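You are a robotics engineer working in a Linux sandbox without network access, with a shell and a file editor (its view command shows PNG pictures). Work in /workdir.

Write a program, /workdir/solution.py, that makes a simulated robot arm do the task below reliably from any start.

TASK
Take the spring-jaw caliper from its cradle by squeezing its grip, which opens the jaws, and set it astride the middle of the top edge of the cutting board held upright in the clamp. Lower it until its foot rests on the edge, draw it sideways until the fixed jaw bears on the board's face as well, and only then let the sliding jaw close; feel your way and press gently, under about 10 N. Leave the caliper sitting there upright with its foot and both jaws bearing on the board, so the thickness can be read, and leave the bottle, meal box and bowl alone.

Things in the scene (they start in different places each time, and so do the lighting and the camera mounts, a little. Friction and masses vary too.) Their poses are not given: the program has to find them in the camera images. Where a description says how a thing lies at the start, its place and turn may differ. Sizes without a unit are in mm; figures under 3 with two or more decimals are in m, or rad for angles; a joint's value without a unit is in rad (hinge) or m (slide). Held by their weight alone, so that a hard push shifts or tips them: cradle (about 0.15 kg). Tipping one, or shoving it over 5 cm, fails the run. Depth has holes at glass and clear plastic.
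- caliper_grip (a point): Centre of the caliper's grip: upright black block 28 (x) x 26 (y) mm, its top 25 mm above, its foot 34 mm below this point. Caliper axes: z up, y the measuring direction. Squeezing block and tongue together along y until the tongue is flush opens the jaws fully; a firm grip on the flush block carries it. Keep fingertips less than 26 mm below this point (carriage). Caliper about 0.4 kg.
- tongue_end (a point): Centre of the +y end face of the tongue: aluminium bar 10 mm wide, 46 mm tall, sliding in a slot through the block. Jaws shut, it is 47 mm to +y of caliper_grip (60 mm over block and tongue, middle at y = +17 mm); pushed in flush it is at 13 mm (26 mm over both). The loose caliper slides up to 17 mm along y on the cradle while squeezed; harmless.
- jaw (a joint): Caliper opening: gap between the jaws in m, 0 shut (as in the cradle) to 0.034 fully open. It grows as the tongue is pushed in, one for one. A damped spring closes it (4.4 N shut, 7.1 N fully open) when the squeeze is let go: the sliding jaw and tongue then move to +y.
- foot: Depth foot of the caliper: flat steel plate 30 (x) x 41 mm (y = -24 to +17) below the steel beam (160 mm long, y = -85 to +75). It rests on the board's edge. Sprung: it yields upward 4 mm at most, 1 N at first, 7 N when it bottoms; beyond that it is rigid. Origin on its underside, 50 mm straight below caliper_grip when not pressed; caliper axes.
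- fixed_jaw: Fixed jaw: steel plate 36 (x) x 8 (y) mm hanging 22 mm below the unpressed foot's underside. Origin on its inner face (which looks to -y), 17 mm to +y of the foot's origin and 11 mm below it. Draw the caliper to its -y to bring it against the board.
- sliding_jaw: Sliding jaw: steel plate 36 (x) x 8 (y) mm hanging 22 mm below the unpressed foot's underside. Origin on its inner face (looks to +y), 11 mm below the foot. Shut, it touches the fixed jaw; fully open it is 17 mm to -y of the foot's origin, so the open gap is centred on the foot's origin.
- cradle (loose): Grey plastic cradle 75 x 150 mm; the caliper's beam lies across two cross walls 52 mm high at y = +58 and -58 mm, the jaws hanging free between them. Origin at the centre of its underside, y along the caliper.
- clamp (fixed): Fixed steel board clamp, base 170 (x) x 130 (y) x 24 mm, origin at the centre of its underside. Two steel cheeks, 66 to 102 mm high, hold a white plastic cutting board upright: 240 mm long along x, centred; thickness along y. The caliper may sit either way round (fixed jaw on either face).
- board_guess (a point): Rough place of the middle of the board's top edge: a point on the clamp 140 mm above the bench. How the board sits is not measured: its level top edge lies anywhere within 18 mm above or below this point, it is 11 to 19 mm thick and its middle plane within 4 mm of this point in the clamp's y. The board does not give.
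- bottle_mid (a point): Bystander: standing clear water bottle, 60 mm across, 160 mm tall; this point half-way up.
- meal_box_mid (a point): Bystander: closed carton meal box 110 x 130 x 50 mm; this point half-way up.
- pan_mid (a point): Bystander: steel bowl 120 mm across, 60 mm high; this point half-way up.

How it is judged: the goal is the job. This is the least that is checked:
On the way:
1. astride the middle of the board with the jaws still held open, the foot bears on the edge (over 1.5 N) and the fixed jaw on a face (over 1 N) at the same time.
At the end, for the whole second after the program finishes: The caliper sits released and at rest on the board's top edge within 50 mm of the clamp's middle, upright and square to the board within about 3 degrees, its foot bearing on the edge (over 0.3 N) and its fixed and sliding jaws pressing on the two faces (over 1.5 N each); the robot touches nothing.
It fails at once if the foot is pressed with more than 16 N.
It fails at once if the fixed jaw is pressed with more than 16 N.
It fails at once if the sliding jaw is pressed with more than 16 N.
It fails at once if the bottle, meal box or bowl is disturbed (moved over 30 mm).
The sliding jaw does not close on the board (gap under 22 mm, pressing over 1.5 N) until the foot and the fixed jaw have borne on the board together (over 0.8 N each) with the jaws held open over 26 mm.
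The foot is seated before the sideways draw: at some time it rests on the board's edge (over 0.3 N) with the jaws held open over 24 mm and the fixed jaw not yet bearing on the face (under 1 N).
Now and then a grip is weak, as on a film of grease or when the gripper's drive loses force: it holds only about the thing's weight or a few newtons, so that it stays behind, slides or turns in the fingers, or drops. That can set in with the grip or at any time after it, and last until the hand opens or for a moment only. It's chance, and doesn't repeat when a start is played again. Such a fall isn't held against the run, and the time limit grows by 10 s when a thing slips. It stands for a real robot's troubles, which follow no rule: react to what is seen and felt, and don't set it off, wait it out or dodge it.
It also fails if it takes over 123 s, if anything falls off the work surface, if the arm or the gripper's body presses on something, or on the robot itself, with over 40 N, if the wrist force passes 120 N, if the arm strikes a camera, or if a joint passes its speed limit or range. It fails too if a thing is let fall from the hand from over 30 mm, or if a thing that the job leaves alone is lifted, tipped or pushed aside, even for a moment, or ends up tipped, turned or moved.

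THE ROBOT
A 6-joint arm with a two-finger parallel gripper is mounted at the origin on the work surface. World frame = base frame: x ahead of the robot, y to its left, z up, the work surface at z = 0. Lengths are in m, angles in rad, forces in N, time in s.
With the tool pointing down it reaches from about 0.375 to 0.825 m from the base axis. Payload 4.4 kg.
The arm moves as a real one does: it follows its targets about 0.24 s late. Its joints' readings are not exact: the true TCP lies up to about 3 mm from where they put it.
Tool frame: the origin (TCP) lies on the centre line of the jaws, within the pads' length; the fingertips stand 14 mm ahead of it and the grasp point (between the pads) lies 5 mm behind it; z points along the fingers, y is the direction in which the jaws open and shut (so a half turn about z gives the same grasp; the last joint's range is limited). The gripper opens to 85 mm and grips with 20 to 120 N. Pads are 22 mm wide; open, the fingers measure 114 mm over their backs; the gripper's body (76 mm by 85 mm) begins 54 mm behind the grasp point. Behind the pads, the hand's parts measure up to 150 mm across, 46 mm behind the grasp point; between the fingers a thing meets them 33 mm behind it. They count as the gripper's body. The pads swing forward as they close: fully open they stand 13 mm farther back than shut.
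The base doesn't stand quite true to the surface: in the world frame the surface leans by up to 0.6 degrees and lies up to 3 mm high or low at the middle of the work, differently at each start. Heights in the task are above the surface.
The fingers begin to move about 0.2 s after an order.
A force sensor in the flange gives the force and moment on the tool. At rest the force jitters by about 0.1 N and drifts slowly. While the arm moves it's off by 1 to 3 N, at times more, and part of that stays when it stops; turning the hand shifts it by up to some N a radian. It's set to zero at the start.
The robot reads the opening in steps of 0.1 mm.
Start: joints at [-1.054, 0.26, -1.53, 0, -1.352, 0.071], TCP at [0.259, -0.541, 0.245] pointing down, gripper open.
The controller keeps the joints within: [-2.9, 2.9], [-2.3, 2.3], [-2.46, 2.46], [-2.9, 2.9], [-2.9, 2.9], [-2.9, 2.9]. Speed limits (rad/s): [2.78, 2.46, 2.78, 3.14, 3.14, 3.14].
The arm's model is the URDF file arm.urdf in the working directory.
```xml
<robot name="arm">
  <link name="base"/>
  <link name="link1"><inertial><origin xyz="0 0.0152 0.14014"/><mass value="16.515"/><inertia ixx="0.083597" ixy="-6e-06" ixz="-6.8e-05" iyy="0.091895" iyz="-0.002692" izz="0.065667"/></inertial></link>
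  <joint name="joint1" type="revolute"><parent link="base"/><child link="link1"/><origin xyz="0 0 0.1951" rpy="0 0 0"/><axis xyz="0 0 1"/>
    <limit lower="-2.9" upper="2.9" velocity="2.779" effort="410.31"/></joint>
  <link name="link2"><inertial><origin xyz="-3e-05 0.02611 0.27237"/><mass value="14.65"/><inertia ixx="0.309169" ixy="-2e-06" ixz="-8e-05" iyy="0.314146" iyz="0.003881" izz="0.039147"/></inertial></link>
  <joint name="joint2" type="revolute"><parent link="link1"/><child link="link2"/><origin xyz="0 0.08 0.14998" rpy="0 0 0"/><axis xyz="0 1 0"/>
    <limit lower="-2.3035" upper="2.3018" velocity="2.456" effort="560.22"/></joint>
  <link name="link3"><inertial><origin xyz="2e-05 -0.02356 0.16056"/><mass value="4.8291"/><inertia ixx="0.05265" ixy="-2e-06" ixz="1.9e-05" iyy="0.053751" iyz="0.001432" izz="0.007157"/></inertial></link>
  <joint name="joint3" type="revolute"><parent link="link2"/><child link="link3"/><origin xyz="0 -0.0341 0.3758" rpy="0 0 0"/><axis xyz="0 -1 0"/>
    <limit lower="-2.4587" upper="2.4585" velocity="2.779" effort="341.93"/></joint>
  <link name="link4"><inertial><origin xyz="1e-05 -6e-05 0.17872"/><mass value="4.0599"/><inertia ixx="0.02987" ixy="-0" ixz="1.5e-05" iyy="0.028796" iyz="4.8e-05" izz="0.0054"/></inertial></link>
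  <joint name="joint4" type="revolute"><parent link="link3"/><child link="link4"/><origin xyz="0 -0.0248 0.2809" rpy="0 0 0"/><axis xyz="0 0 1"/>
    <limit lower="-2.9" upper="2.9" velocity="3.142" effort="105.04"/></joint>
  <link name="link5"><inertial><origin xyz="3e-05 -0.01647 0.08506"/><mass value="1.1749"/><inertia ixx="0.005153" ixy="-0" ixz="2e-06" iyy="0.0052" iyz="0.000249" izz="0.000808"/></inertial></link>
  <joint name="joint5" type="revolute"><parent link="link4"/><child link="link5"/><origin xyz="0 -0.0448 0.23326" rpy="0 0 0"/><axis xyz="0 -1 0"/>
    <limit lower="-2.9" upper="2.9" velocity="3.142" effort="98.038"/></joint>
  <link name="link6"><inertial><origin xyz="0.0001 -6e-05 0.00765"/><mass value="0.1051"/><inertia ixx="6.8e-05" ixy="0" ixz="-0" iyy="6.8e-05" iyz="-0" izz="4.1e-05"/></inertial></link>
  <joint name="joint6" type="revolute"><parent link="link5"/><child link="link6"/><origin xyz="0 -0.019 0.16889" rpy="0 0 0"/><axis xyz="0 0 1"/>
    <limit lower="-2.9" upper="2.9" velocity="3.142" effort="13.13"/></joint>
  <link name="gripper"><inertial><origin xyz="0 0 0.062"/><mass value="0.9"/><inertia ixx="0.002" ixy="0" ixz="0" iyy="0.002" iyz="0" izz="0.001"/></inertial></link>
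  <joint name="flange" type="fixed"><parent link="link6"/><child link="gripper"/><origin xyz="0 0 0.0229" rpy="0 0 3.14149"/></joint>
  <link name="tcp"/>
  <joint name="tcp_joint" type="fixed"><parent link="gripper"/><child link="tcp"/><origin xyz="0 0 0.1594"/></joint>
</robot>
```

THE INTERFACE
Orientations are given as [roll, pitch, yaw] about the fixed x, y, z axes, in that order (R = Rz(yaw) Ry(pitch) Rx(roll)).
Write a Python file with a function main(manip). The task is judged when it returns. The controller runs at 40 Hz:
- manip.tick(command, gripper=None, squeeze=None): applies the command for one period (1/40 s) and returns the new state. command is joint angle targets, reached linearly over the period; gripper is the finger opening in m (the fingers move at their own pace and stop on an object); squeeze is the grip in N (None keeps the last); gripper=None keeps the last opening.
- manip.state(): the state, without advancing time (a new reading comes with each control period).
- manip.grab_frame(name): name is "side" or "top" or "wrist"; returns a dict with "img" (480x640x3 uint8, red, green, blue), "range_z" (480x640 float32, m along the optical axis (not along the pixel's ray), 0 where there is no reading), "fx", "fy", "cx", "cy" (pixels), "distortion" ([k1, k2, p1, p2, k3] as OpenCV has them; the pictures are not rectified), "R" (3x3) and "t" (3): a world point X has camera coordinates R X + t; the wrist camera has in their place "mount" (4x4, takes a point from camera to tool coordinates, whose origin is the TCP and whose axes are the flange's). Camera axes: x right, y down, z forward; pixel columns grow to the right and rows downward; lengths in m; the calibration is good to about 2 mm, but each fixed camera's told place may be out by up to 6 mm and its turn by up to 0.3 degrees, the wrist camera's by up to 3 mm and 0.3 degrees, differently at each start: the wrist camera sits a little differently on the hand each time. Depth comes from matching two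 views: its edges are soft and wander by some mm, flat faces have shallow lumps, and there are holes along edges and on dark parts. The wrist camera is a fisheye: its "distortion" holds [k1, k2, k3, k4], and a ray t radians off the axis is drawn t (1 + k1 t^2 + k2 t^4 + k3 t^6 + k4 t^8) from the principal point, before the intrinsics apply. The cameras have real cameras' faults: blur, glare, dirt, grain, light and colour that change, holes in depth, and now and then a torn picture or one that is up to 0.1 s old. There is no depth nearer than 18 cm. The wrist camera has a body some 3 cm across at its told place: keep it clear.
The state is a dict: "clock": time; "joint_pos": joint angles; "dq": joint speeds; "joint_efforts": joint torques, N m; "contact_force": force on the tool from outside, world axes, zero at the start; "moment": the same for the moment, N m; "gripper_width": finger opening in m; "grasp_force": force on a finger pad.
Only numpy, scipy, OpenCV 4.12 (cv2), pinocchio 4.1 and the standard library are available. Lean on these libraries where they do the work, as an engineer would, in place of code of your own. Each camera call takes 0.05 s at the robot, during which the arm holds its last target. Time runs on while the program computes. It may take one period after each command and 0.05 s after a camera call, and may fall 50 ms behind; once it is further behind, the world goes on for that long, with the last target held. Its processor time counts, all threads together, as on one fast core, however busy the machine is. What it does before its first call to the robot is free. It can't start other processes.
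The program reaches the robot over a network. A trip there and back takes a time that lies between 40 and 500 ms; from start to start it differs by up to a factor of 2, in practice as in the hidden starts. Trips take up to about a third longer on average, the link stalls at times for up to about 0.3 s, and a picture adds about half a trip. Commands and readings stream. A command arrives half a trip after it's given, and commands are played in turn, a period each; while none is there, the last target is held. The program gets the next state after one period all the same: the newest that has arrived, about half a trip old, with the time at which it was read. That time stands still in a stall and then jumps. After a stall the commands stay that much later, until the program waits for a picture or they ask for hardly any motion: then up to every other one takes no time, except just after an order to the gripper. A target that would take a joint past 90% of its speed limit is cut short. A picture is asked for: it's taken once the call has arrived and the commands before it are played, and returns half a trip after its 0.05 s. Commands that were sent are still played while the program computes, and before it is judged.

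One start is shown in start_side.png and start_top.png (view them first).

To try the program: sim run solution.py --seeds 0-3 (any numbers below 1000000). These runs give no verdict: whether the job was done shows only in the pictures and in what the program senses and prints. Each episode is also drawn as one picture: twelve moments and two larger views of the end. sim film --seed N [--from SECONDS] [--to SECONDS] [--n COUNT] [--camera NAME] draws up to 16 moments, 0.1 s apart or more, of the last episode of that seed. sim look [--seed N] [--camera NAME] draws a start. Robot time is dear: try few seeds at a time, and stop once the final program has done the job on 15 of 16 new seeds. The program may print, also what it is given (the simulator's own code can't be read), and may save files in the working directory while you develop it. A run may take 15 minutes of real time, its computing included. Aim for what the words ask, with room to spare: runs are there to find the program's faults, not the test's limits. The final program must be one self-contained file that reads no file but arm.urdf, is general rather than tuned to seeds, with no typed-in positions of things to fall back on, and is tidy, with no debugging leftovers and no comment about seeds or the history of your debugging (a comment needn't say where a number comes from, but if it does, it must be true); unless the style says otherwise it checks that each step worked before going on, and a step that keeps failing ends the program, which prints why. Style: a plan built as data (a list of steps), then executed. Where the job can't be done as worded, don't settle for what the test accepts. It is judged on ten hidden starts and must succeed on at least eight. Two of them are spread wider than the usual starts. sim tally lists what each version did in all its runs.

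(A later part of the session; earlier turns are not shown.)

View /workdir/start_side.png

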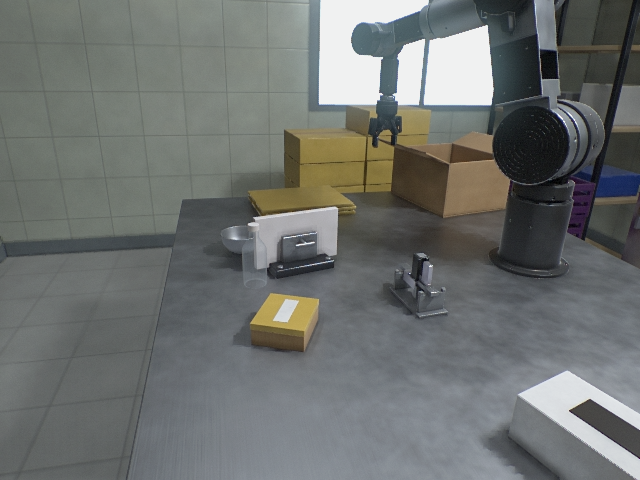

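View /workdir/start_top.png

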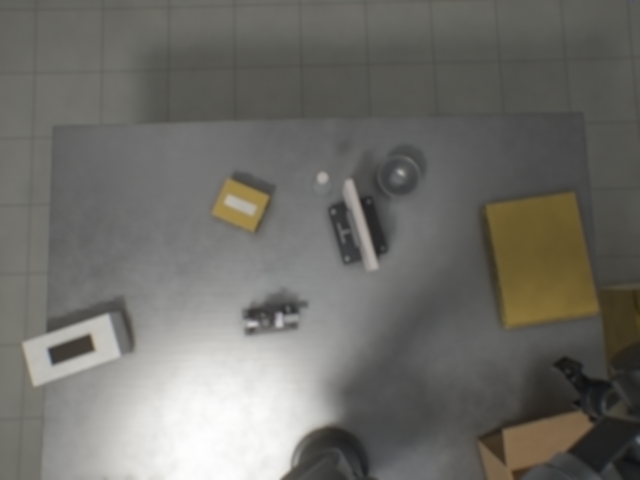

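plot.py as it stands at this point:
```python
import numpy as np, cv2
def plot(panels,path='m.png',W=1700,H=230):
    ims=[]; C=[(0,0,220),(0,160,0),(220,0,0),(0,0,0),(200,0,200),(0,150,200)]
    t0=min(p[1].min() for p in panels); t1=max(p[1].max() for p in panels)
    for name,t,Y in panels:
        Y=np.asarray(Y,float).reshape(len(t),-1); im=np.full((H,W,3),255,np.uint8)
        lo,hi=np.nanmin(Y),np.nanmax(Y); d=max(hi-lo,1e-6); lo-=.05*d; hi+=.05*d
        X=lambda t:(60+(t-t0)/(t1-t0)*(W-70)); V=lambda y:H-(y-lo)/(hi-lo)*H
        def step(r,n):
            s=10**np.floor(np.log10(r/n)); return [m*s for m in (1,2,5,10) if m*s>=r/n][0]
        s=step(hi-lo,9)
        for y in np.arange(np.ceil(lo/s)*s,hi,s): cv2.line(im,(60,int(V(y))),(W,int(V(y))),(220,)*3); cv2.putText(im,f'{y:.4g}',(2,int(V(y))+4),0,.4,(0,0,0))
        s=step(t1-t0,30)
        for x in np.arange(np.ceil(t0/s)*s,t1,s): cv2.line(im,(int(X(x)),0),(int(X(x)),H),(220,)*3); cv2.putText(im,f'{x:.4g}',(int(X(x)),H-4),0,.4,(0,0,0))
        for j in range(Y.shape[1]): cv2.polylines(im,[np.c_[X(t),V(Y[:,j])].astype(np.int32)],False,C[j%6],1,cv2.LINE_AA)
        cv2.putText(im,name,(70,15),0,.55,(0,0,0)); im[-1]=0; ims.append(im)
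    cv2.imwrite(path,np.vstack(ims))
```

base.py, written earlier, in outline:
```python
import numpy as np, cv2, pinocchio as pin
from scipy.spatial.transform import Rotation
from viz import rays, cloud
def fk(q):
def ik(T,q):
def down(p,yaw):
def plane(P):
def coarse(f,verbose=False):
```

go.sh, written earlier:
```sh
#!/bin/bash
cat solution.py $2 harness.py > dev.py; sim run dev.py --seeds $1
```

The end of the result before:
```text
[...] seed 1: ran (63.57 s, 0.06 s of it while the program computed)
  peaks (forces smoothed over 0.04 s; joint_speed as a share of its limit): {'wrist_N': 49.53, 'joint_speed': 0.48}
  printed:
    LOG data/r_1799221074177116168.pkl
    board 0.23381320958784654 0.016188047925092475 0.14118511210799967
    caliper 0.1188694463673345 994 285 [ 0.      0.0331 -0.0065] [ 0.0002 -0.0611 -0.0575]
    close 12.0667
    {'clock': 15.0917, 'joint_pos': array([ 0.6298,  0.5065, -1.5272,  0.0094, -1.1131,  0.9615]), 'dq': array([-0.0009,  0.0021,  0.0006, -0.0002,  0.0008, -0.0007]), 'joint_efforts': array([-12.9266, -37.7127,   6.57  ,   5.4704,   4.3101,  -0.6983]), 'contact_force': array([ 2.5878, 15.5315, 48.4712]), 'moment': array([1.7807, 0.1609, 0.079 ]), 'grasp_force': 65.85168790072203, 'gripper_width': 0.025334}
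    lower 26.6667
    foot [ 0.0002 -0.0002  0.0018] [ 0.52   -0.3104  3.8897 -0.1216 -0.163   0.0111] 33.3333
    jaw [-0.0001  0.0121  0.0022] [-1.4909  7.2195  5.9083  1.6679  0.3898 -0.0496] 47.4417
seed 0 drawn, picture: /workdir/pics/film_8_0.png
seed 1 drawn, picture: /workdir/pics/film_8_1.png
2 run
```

```bash
cd /workdir; cat > pl.py <<'E'
import sys,pickle,numpy as np,cv2
from plot import plot
from base import fk
log,frames=pickle.load(open(sys.argv[1],'rb')); a,b=float(sys.argv[2]),float(sys.argv[3])
d=[x for x in log if a<=x[2]['clock']<=b]
t=np.array([s['clock'] for q,g,s in d]); T0=fk(d[0][0]); R=T0[:3,:3]
c=np.array([(fk(q)[:3,3]-T0[:3,3])@R for q,g,s in d])*1e3; m=np.array([(fk(s['joint_pos'])[:3,3]-T0[:3,3])@R for q,g,s in d])*1e3
F=np.array([s['contact_force']@R for q,g,s in d]); M=np.array([s['moment']@R for q,g,s in d])
plot([('pos tool',t,np.c_[c,m]),('err',t,np.clip(m-c,-3,3)),('F tool',t,F-F[:8].mean(0)),('M',t,M-M[:8].mean(0)),('width',t,np.nan_to_num([[g*1e3,s['gripper_width']*1e3] for q,g,s in d],nan=85)),('grasp',t,[s['grasp_force'] for q,g,s in d])],sys.argv[4] if len(sys.argv)>4 else 'm.png')
E
python pl.py data/r_1799221074151308160.pkl 13 20 m0.png; python pl.py data/r_1799221074151308160.pkl 27.5 59 m1.png
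```

View /workdir/pics/film_8_0.png

View /workdir/m0.png

View /workdir/m1.png

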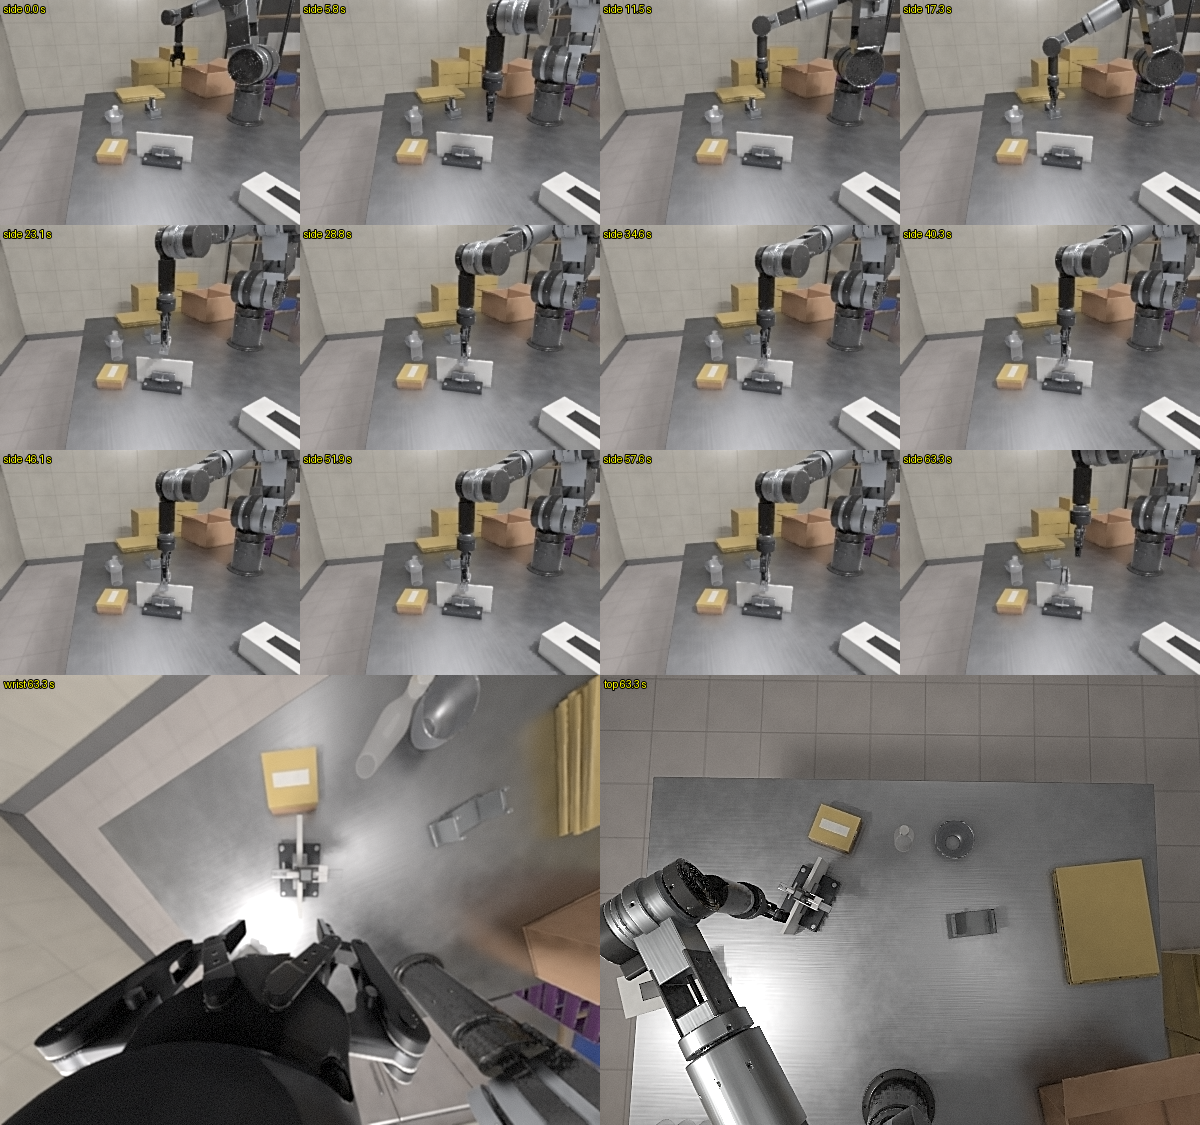

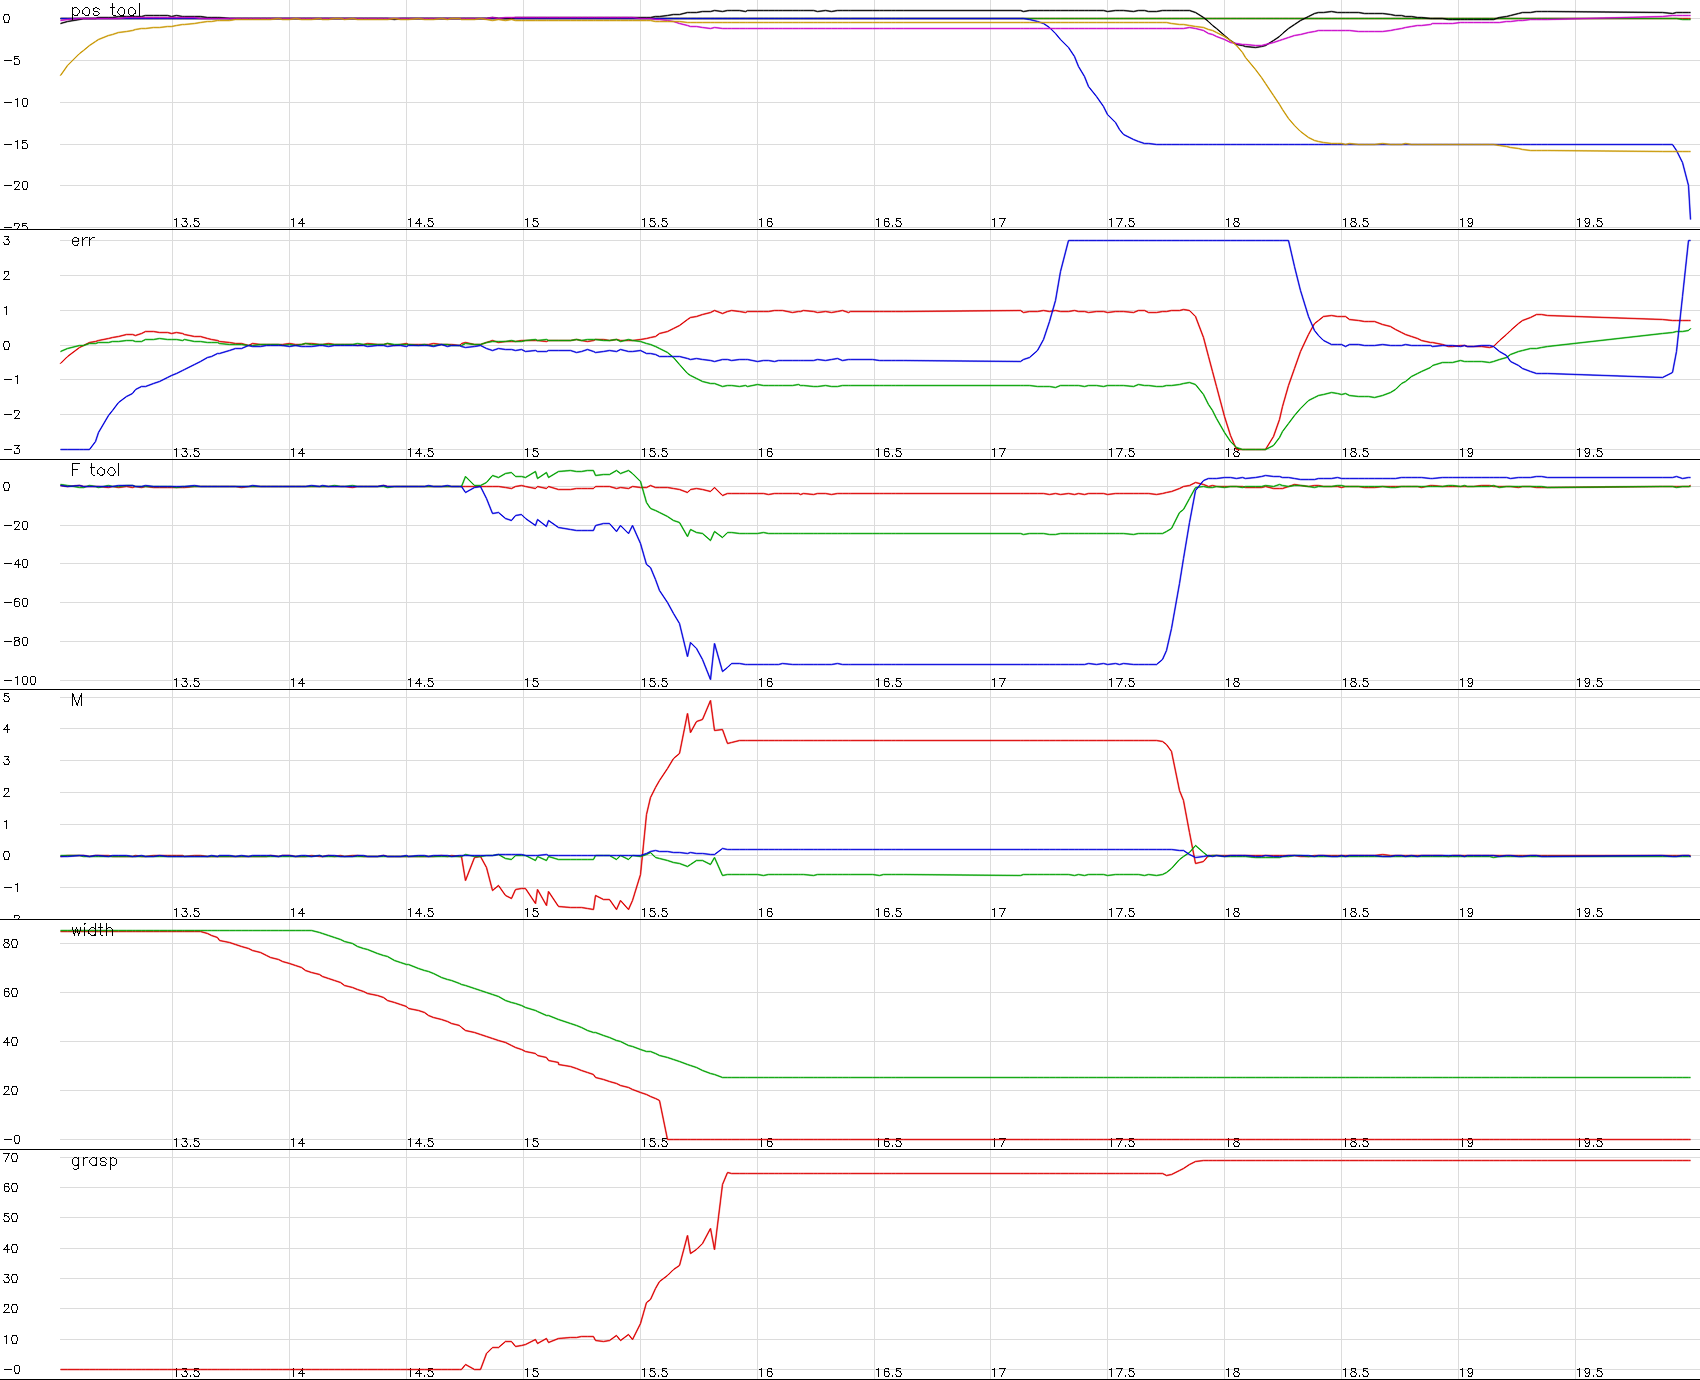

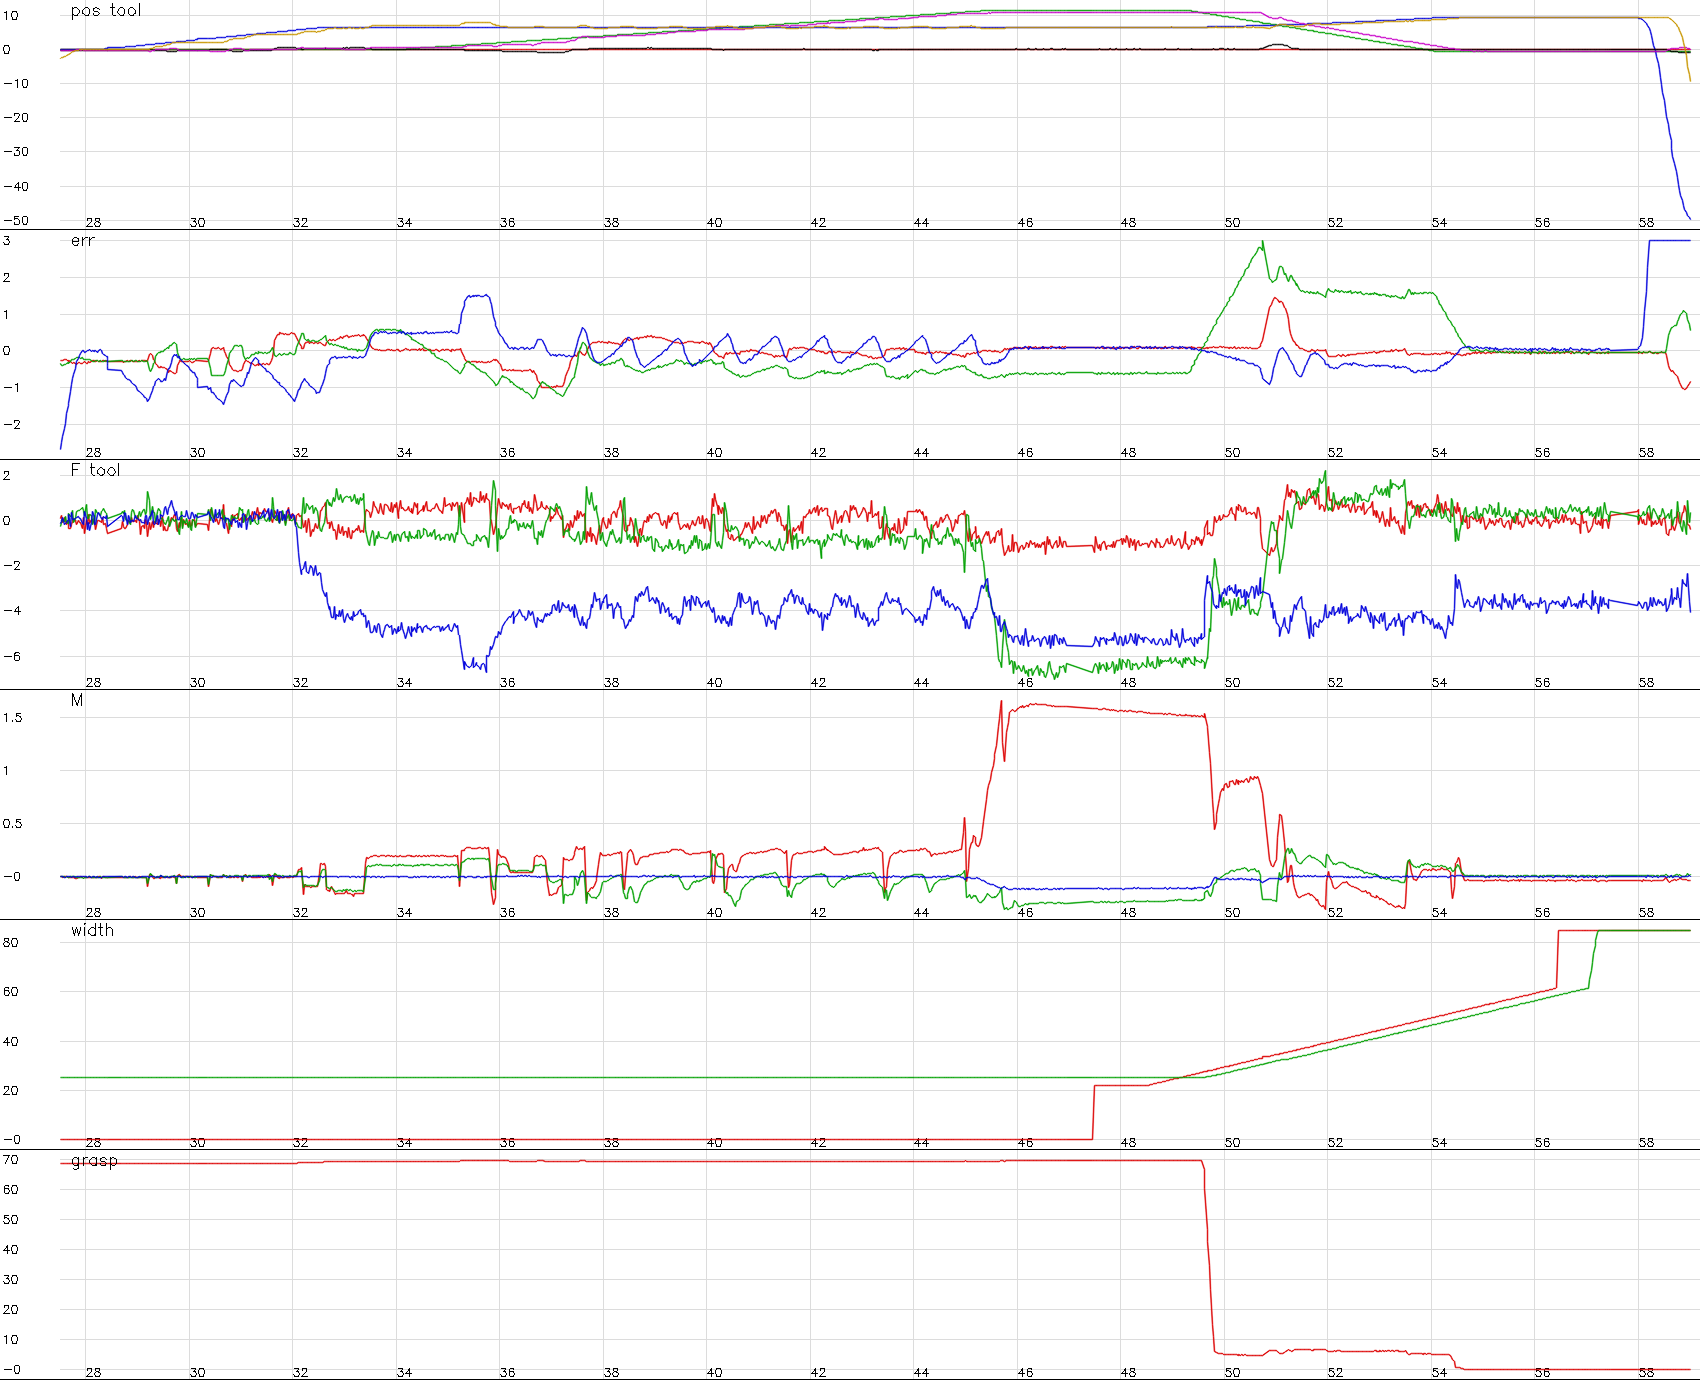

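```bash
cd /workdir; cat > pj.py <<'E'
import sys,pickle,numpy as np,cv2
from plot import plot
log,frames=pickle.load(open(sys.argv[1],'rb')); a,b=float(sys.argv[2]),float(sys.argv[3])
d=[x for x in log if a<=x[2]['clock']<=b]
t=np.array([s['clock'] for q,g,s in d]); Q=np.array([q for q,g,s in d]); A=np.array([s['joint_pos'] for q,g,s in d]); E=np.array([s['joint_efforts'] for q,g,s in d])
plot([(f'j{j+1} mrad',t,np.c_[Q[:,j]-Q[0,j],A[:,j]-Q[0,j]]*1e3) for j in range(5)]+[('eff',t,(E-E[0])[:,:3])],sys.argv[4])
E
python pj.py data/r_1799221074151308160.pkl 28 57 m0.png;  python pl.py data/r_1799221074177116168.pkl 26 57 m1.png
python -c "
import pickle,cv2,numpy as np
r=[]
for p in ('data/r_1799221074151308160.pkl','data/r_1799221074177116168.pkl'):
    l,f=pickle.load(open(p,'rb')); w=[x[1] for x in f if x[0]=='wrist'][2:]
    r.append(np.hstack([x['img'][190:420,150:470,::-1] for x in w]))
    r.append(np.hstack([cv2.applyColorMap(np.clip((x['range_z'][190:420,150:470]-.15)*1500,0,255).astype(np.uint8),cv2.COLORMAP_TURBO) for x in w]))
cv2.imwrite('m2.png',np.vstack(r))"
```

View /workdir/m0.png

View /workdir/m1.png

View /workdir/m2.png

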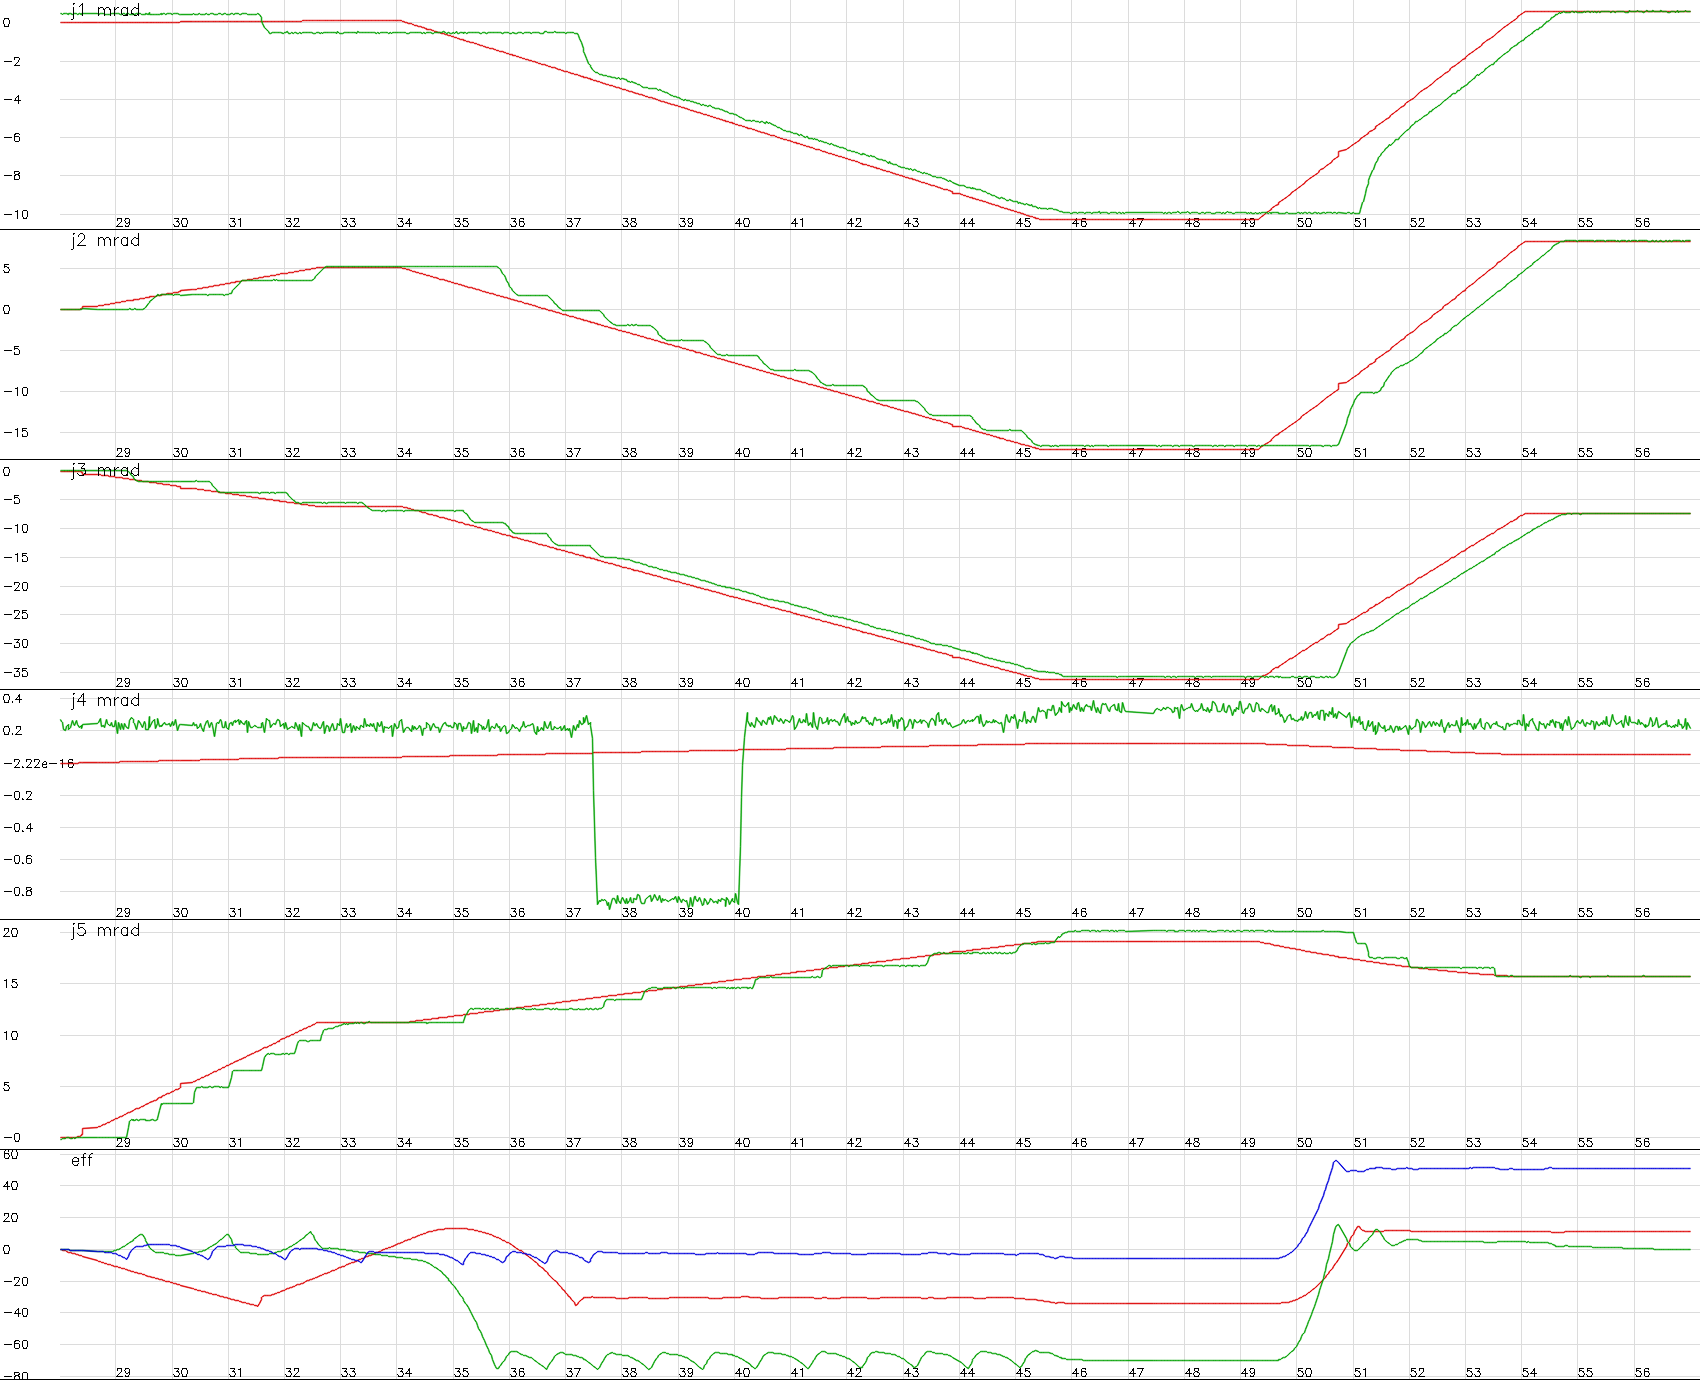

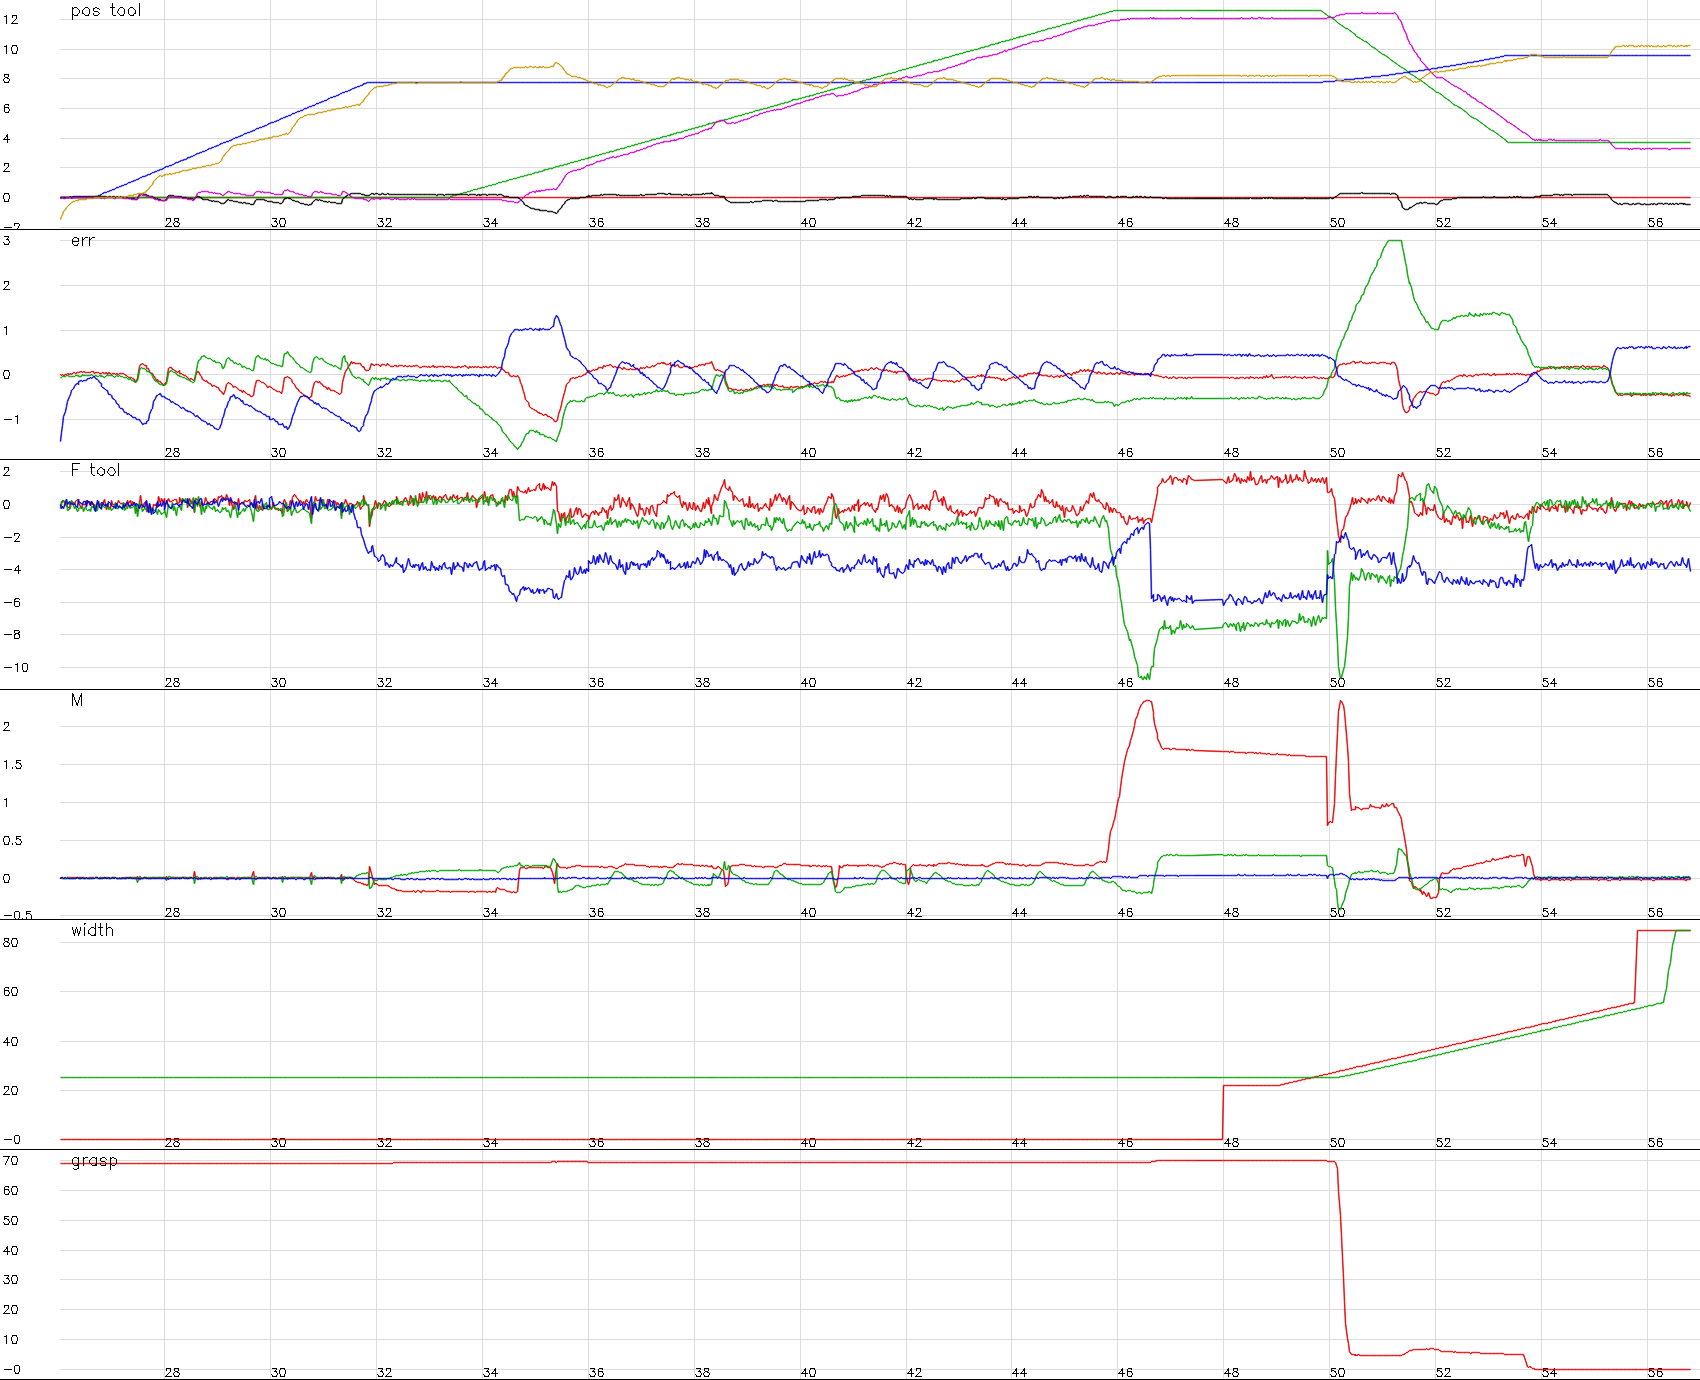

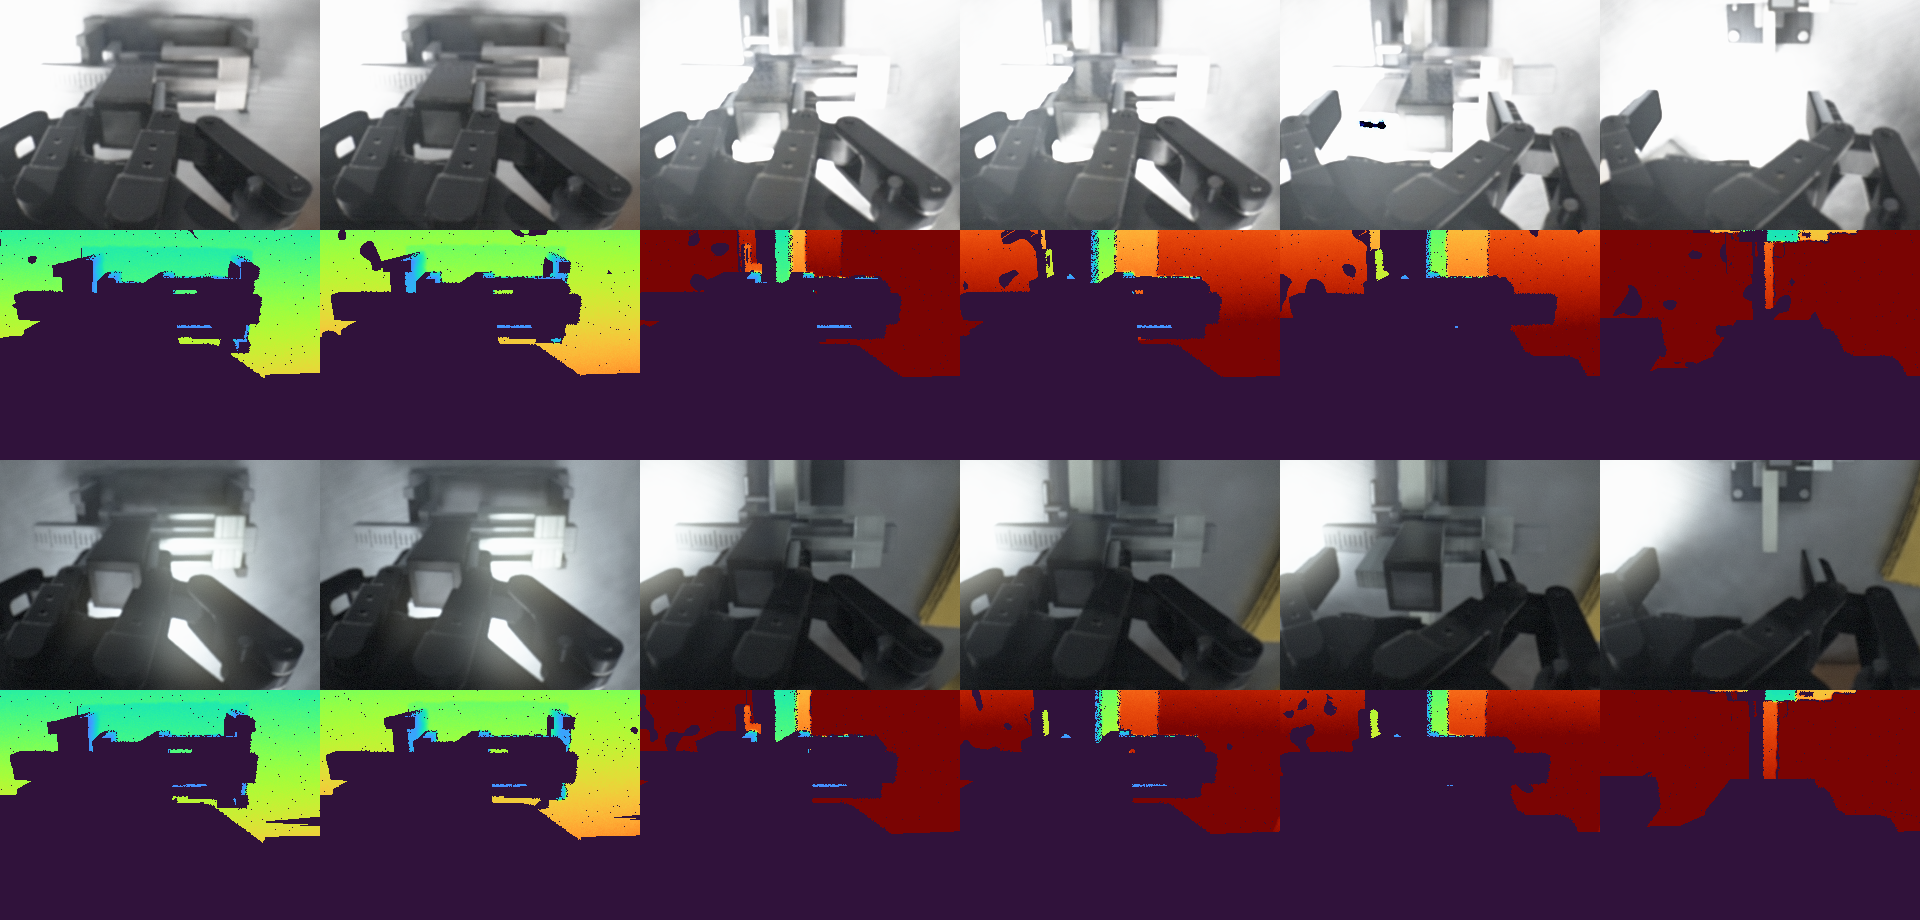

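```bash
cd /workdir; cat > exp1.py <<'E'

GRASP_DEPTH=-0.013
def main(manip):
    global SQUEEZE
    arm = Arm(manip)
    found = survey(arm.look("top"))
    travel(arm, view_pose(hand_on(found["board"]), 0.04, 0.24), 0.27)
    board, thickness = fit_board(point_cloud(arm.look("wrist"), arm.actual()), found["board"])
    travel(arm, view_pose(hand_on(found["caliper"]), -0.01, 0.21), 0.24)
    caliper = fit_caliper(point_cloud(arm.look("wrist"), arm.actual()), found["caliper"])
    def gp(w): return hand_on(shifted(caliper, y=0.017+0.004*(OPEN-w)/(OPEN-FLUSH), z=-GRASP_DEPTH-pad_retreat(w)+pad_retreat(FLUSH)))
    grasp = gp(OPEN)
    side = np.sign(grasp[:3, 1] @ caliper[:3, 1])
    arm.move(shifted(grasp, z=-0.05))
    arm.move(grasp, 0.05)
    arm.settle()
    print("close", arm.state["clock"])
    for width in np.arange(OPEN, FLUSH, -0.025 * DT):
        arm.tick(gp(width),gripper=width)
    arm.tick(gripper=0.02)
    arm.wait(1.0)
    print(arm.state)
    arm.look("wrist")
    arm.move(shifted(arm.pose, z=-0.015), 0.03)
    arm.settle()
    arm.look("wrist")
    seat = hand_on(shifted(board, z=FOOT_DROP - GRASP_DEPTH))
    travel(arm, shifted(seat, z=-0.04), seat[2, 3] + 0.06)
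    arm.look("wrist")
    arm.move(shifted(seat, z=-0.006), 0.015)
    arm.settle()
    arm.wait(0.5)
    zero = arm.wrench(16)
    print("lower", arm.state["clock"])
    for _ in range(400):
        arm.tick(shifted(arm.pose, z=0.002 * DT))
        if (arm.wrench(4) - zero)[2] > 1.2:
            break
    SQUEEZE=20; arm.tick(gripper=0.02)
    arm.wait(1.0)
    print("foot", local(seat, arm.actual()[:3, 3]), arm.wrench() - zero, arm.state["clock"])
    for _ in range(800):
        arm.tick(shifted(arm.pose, y=-side * 0.001 * DT))
        if side * (arm.wrench(4) - zero)[:3] @ seat[:3, 1] > 3:
            break
    for _ in range(100):
        arm.tick(shifted(arm.pose, y=-side * 0.0005 * DT))
        if side * (arm.wrench(4) - zero)[:3] @ seat[:3, 1] > 10:
            break
    arm.wait(1.5)
    print("jaw", local(seat, arm.actual()[:3, 3]), arm.wrench() - zero, arm.state["clock"])
    arm.look("wrist")
    start = arm.pose
    end = FLUSH + FULL_GAP - thickness
    for width in np.arange(0.025, end + 0.012, 0.005 * DT):
        w = np.clip(width, FLUSH, end)
        arm.tick(shifted(start, y=side * (w - FLUSH) / 2, z=pad_retreat(w) - pad_retreat(FLUSH)), gripper=width)
    arm.tick(gripper=OPEN)
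    arm.wait(1)
    arm.move(shifted(arm.pose, z=-0.06), 0.05)
    arm.move(view_pose(hand_on(shifted(board, z=0.075)), -0.01, 0.21))
    arm.settle()
    arm.look("wrist")
E
./go.sh 1-2 exp1.py
```

```text
seed 1: ran (59.98 s, 0.05 s of it while the program computed)
  peaks (forces smoothed over 0.04 s; joint_speed as a share of its limit): {'wrist_N': 14.96, 'joint_speed': 0.48}
  printed:
    LOG data/r_1799221270268102896.pkl
    board 0.23333422096513265 0.016173166540950402 0.14114556138986584
    caliper 0.11888588956061677 979 292 [ 0.      0.0331 -0.0066] [-0.0002 -0.0613 -0.0576]
    close 11.5833
    {'clock': 14.975, 'joint_pos': array([ 0.6334,  0.4943, -1.5074,  0.0092, -1.1465,  0.9598]), 'dq': array([ 0.0003, -0.002 ,  0.0007, -0.0007,  0.0004,  0.0011]), 'joint_efforts': array([  20.1209, -101.3503,   62.0499,    4.4755,   -7.2717,    0.5185]), 'contact_force': array([ 2.7264,  4.5185, -4.0157]), 'moment': array([ 0.0547, -0.0156,  0.0874]), 'grasp_force': 70.44521078467369, 'gripper_width': 0.024804}
    lower 26.4167
    foot [-0.0002  0.0003  0.0021] [ 0.6039 -0.1131  3.5064 -0.0824 -0.1654  0.0093] 31.3583
    jaw [0.     0.0123 0.0023] [-6.4851 13.5154  4.7023  3.2921  1.5811 -0.1048] 46.4417
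seed 2: ran (55.01 s)
  peaks (forces smoothed over 0.04 s; joint_speed as a share of its limit): {'wrist_N': 10.61, 'joint_speed': 0.47}
  printed:
    LOG data/r_1799221270268150896.pkl
    board 0.2340646859757504 0.015411464898934723 0.1274263453535155
    caliper 0.11908736221756913 949 319 [-0.      0.0334 -0.0065] [ 0.0007 -0.0616 -0.0578]
    close 13.775
    {'clock': 17.175, 'joint_pos': array([-0.2455,  0.3503, -1.706 ,  0.0083, -1.0842,  0.1554]), 'dq': array([-0.0004,  0.0009,  0.0005,  0.0014, -0.0004,  0.002 ]), 'joint_efforts': array([ 20.1727, -98.3301,  61.1214,   5.2898,  -7.0163,   0.6211]), 'contact_force': array([ 0.1142,  1.2014, -4.8422]), 'moment': array([ 0.0236,  0.0078, -0.0112]), 'grasp_force': 70.24568527936935, 'gripper_width': 0.024804}
    lower 27.0917
    foot [0.0004 0.0003 0.0005] [ 0.3585  0.8461  2.1061  0.1205 -0.0156 -0.0033] 31.5417
    jaw [-0.0001  0.008   0.0004] [ 4.1111  8.5878 -0.0705  1.9883 -0.9294 -0.0798] 41.8667
seed 1 drawn, picture: /workdir/pics/film_10_1.png
seed 2 drawn, picture: /workdir/pics/film_10_2.png
2 run
```

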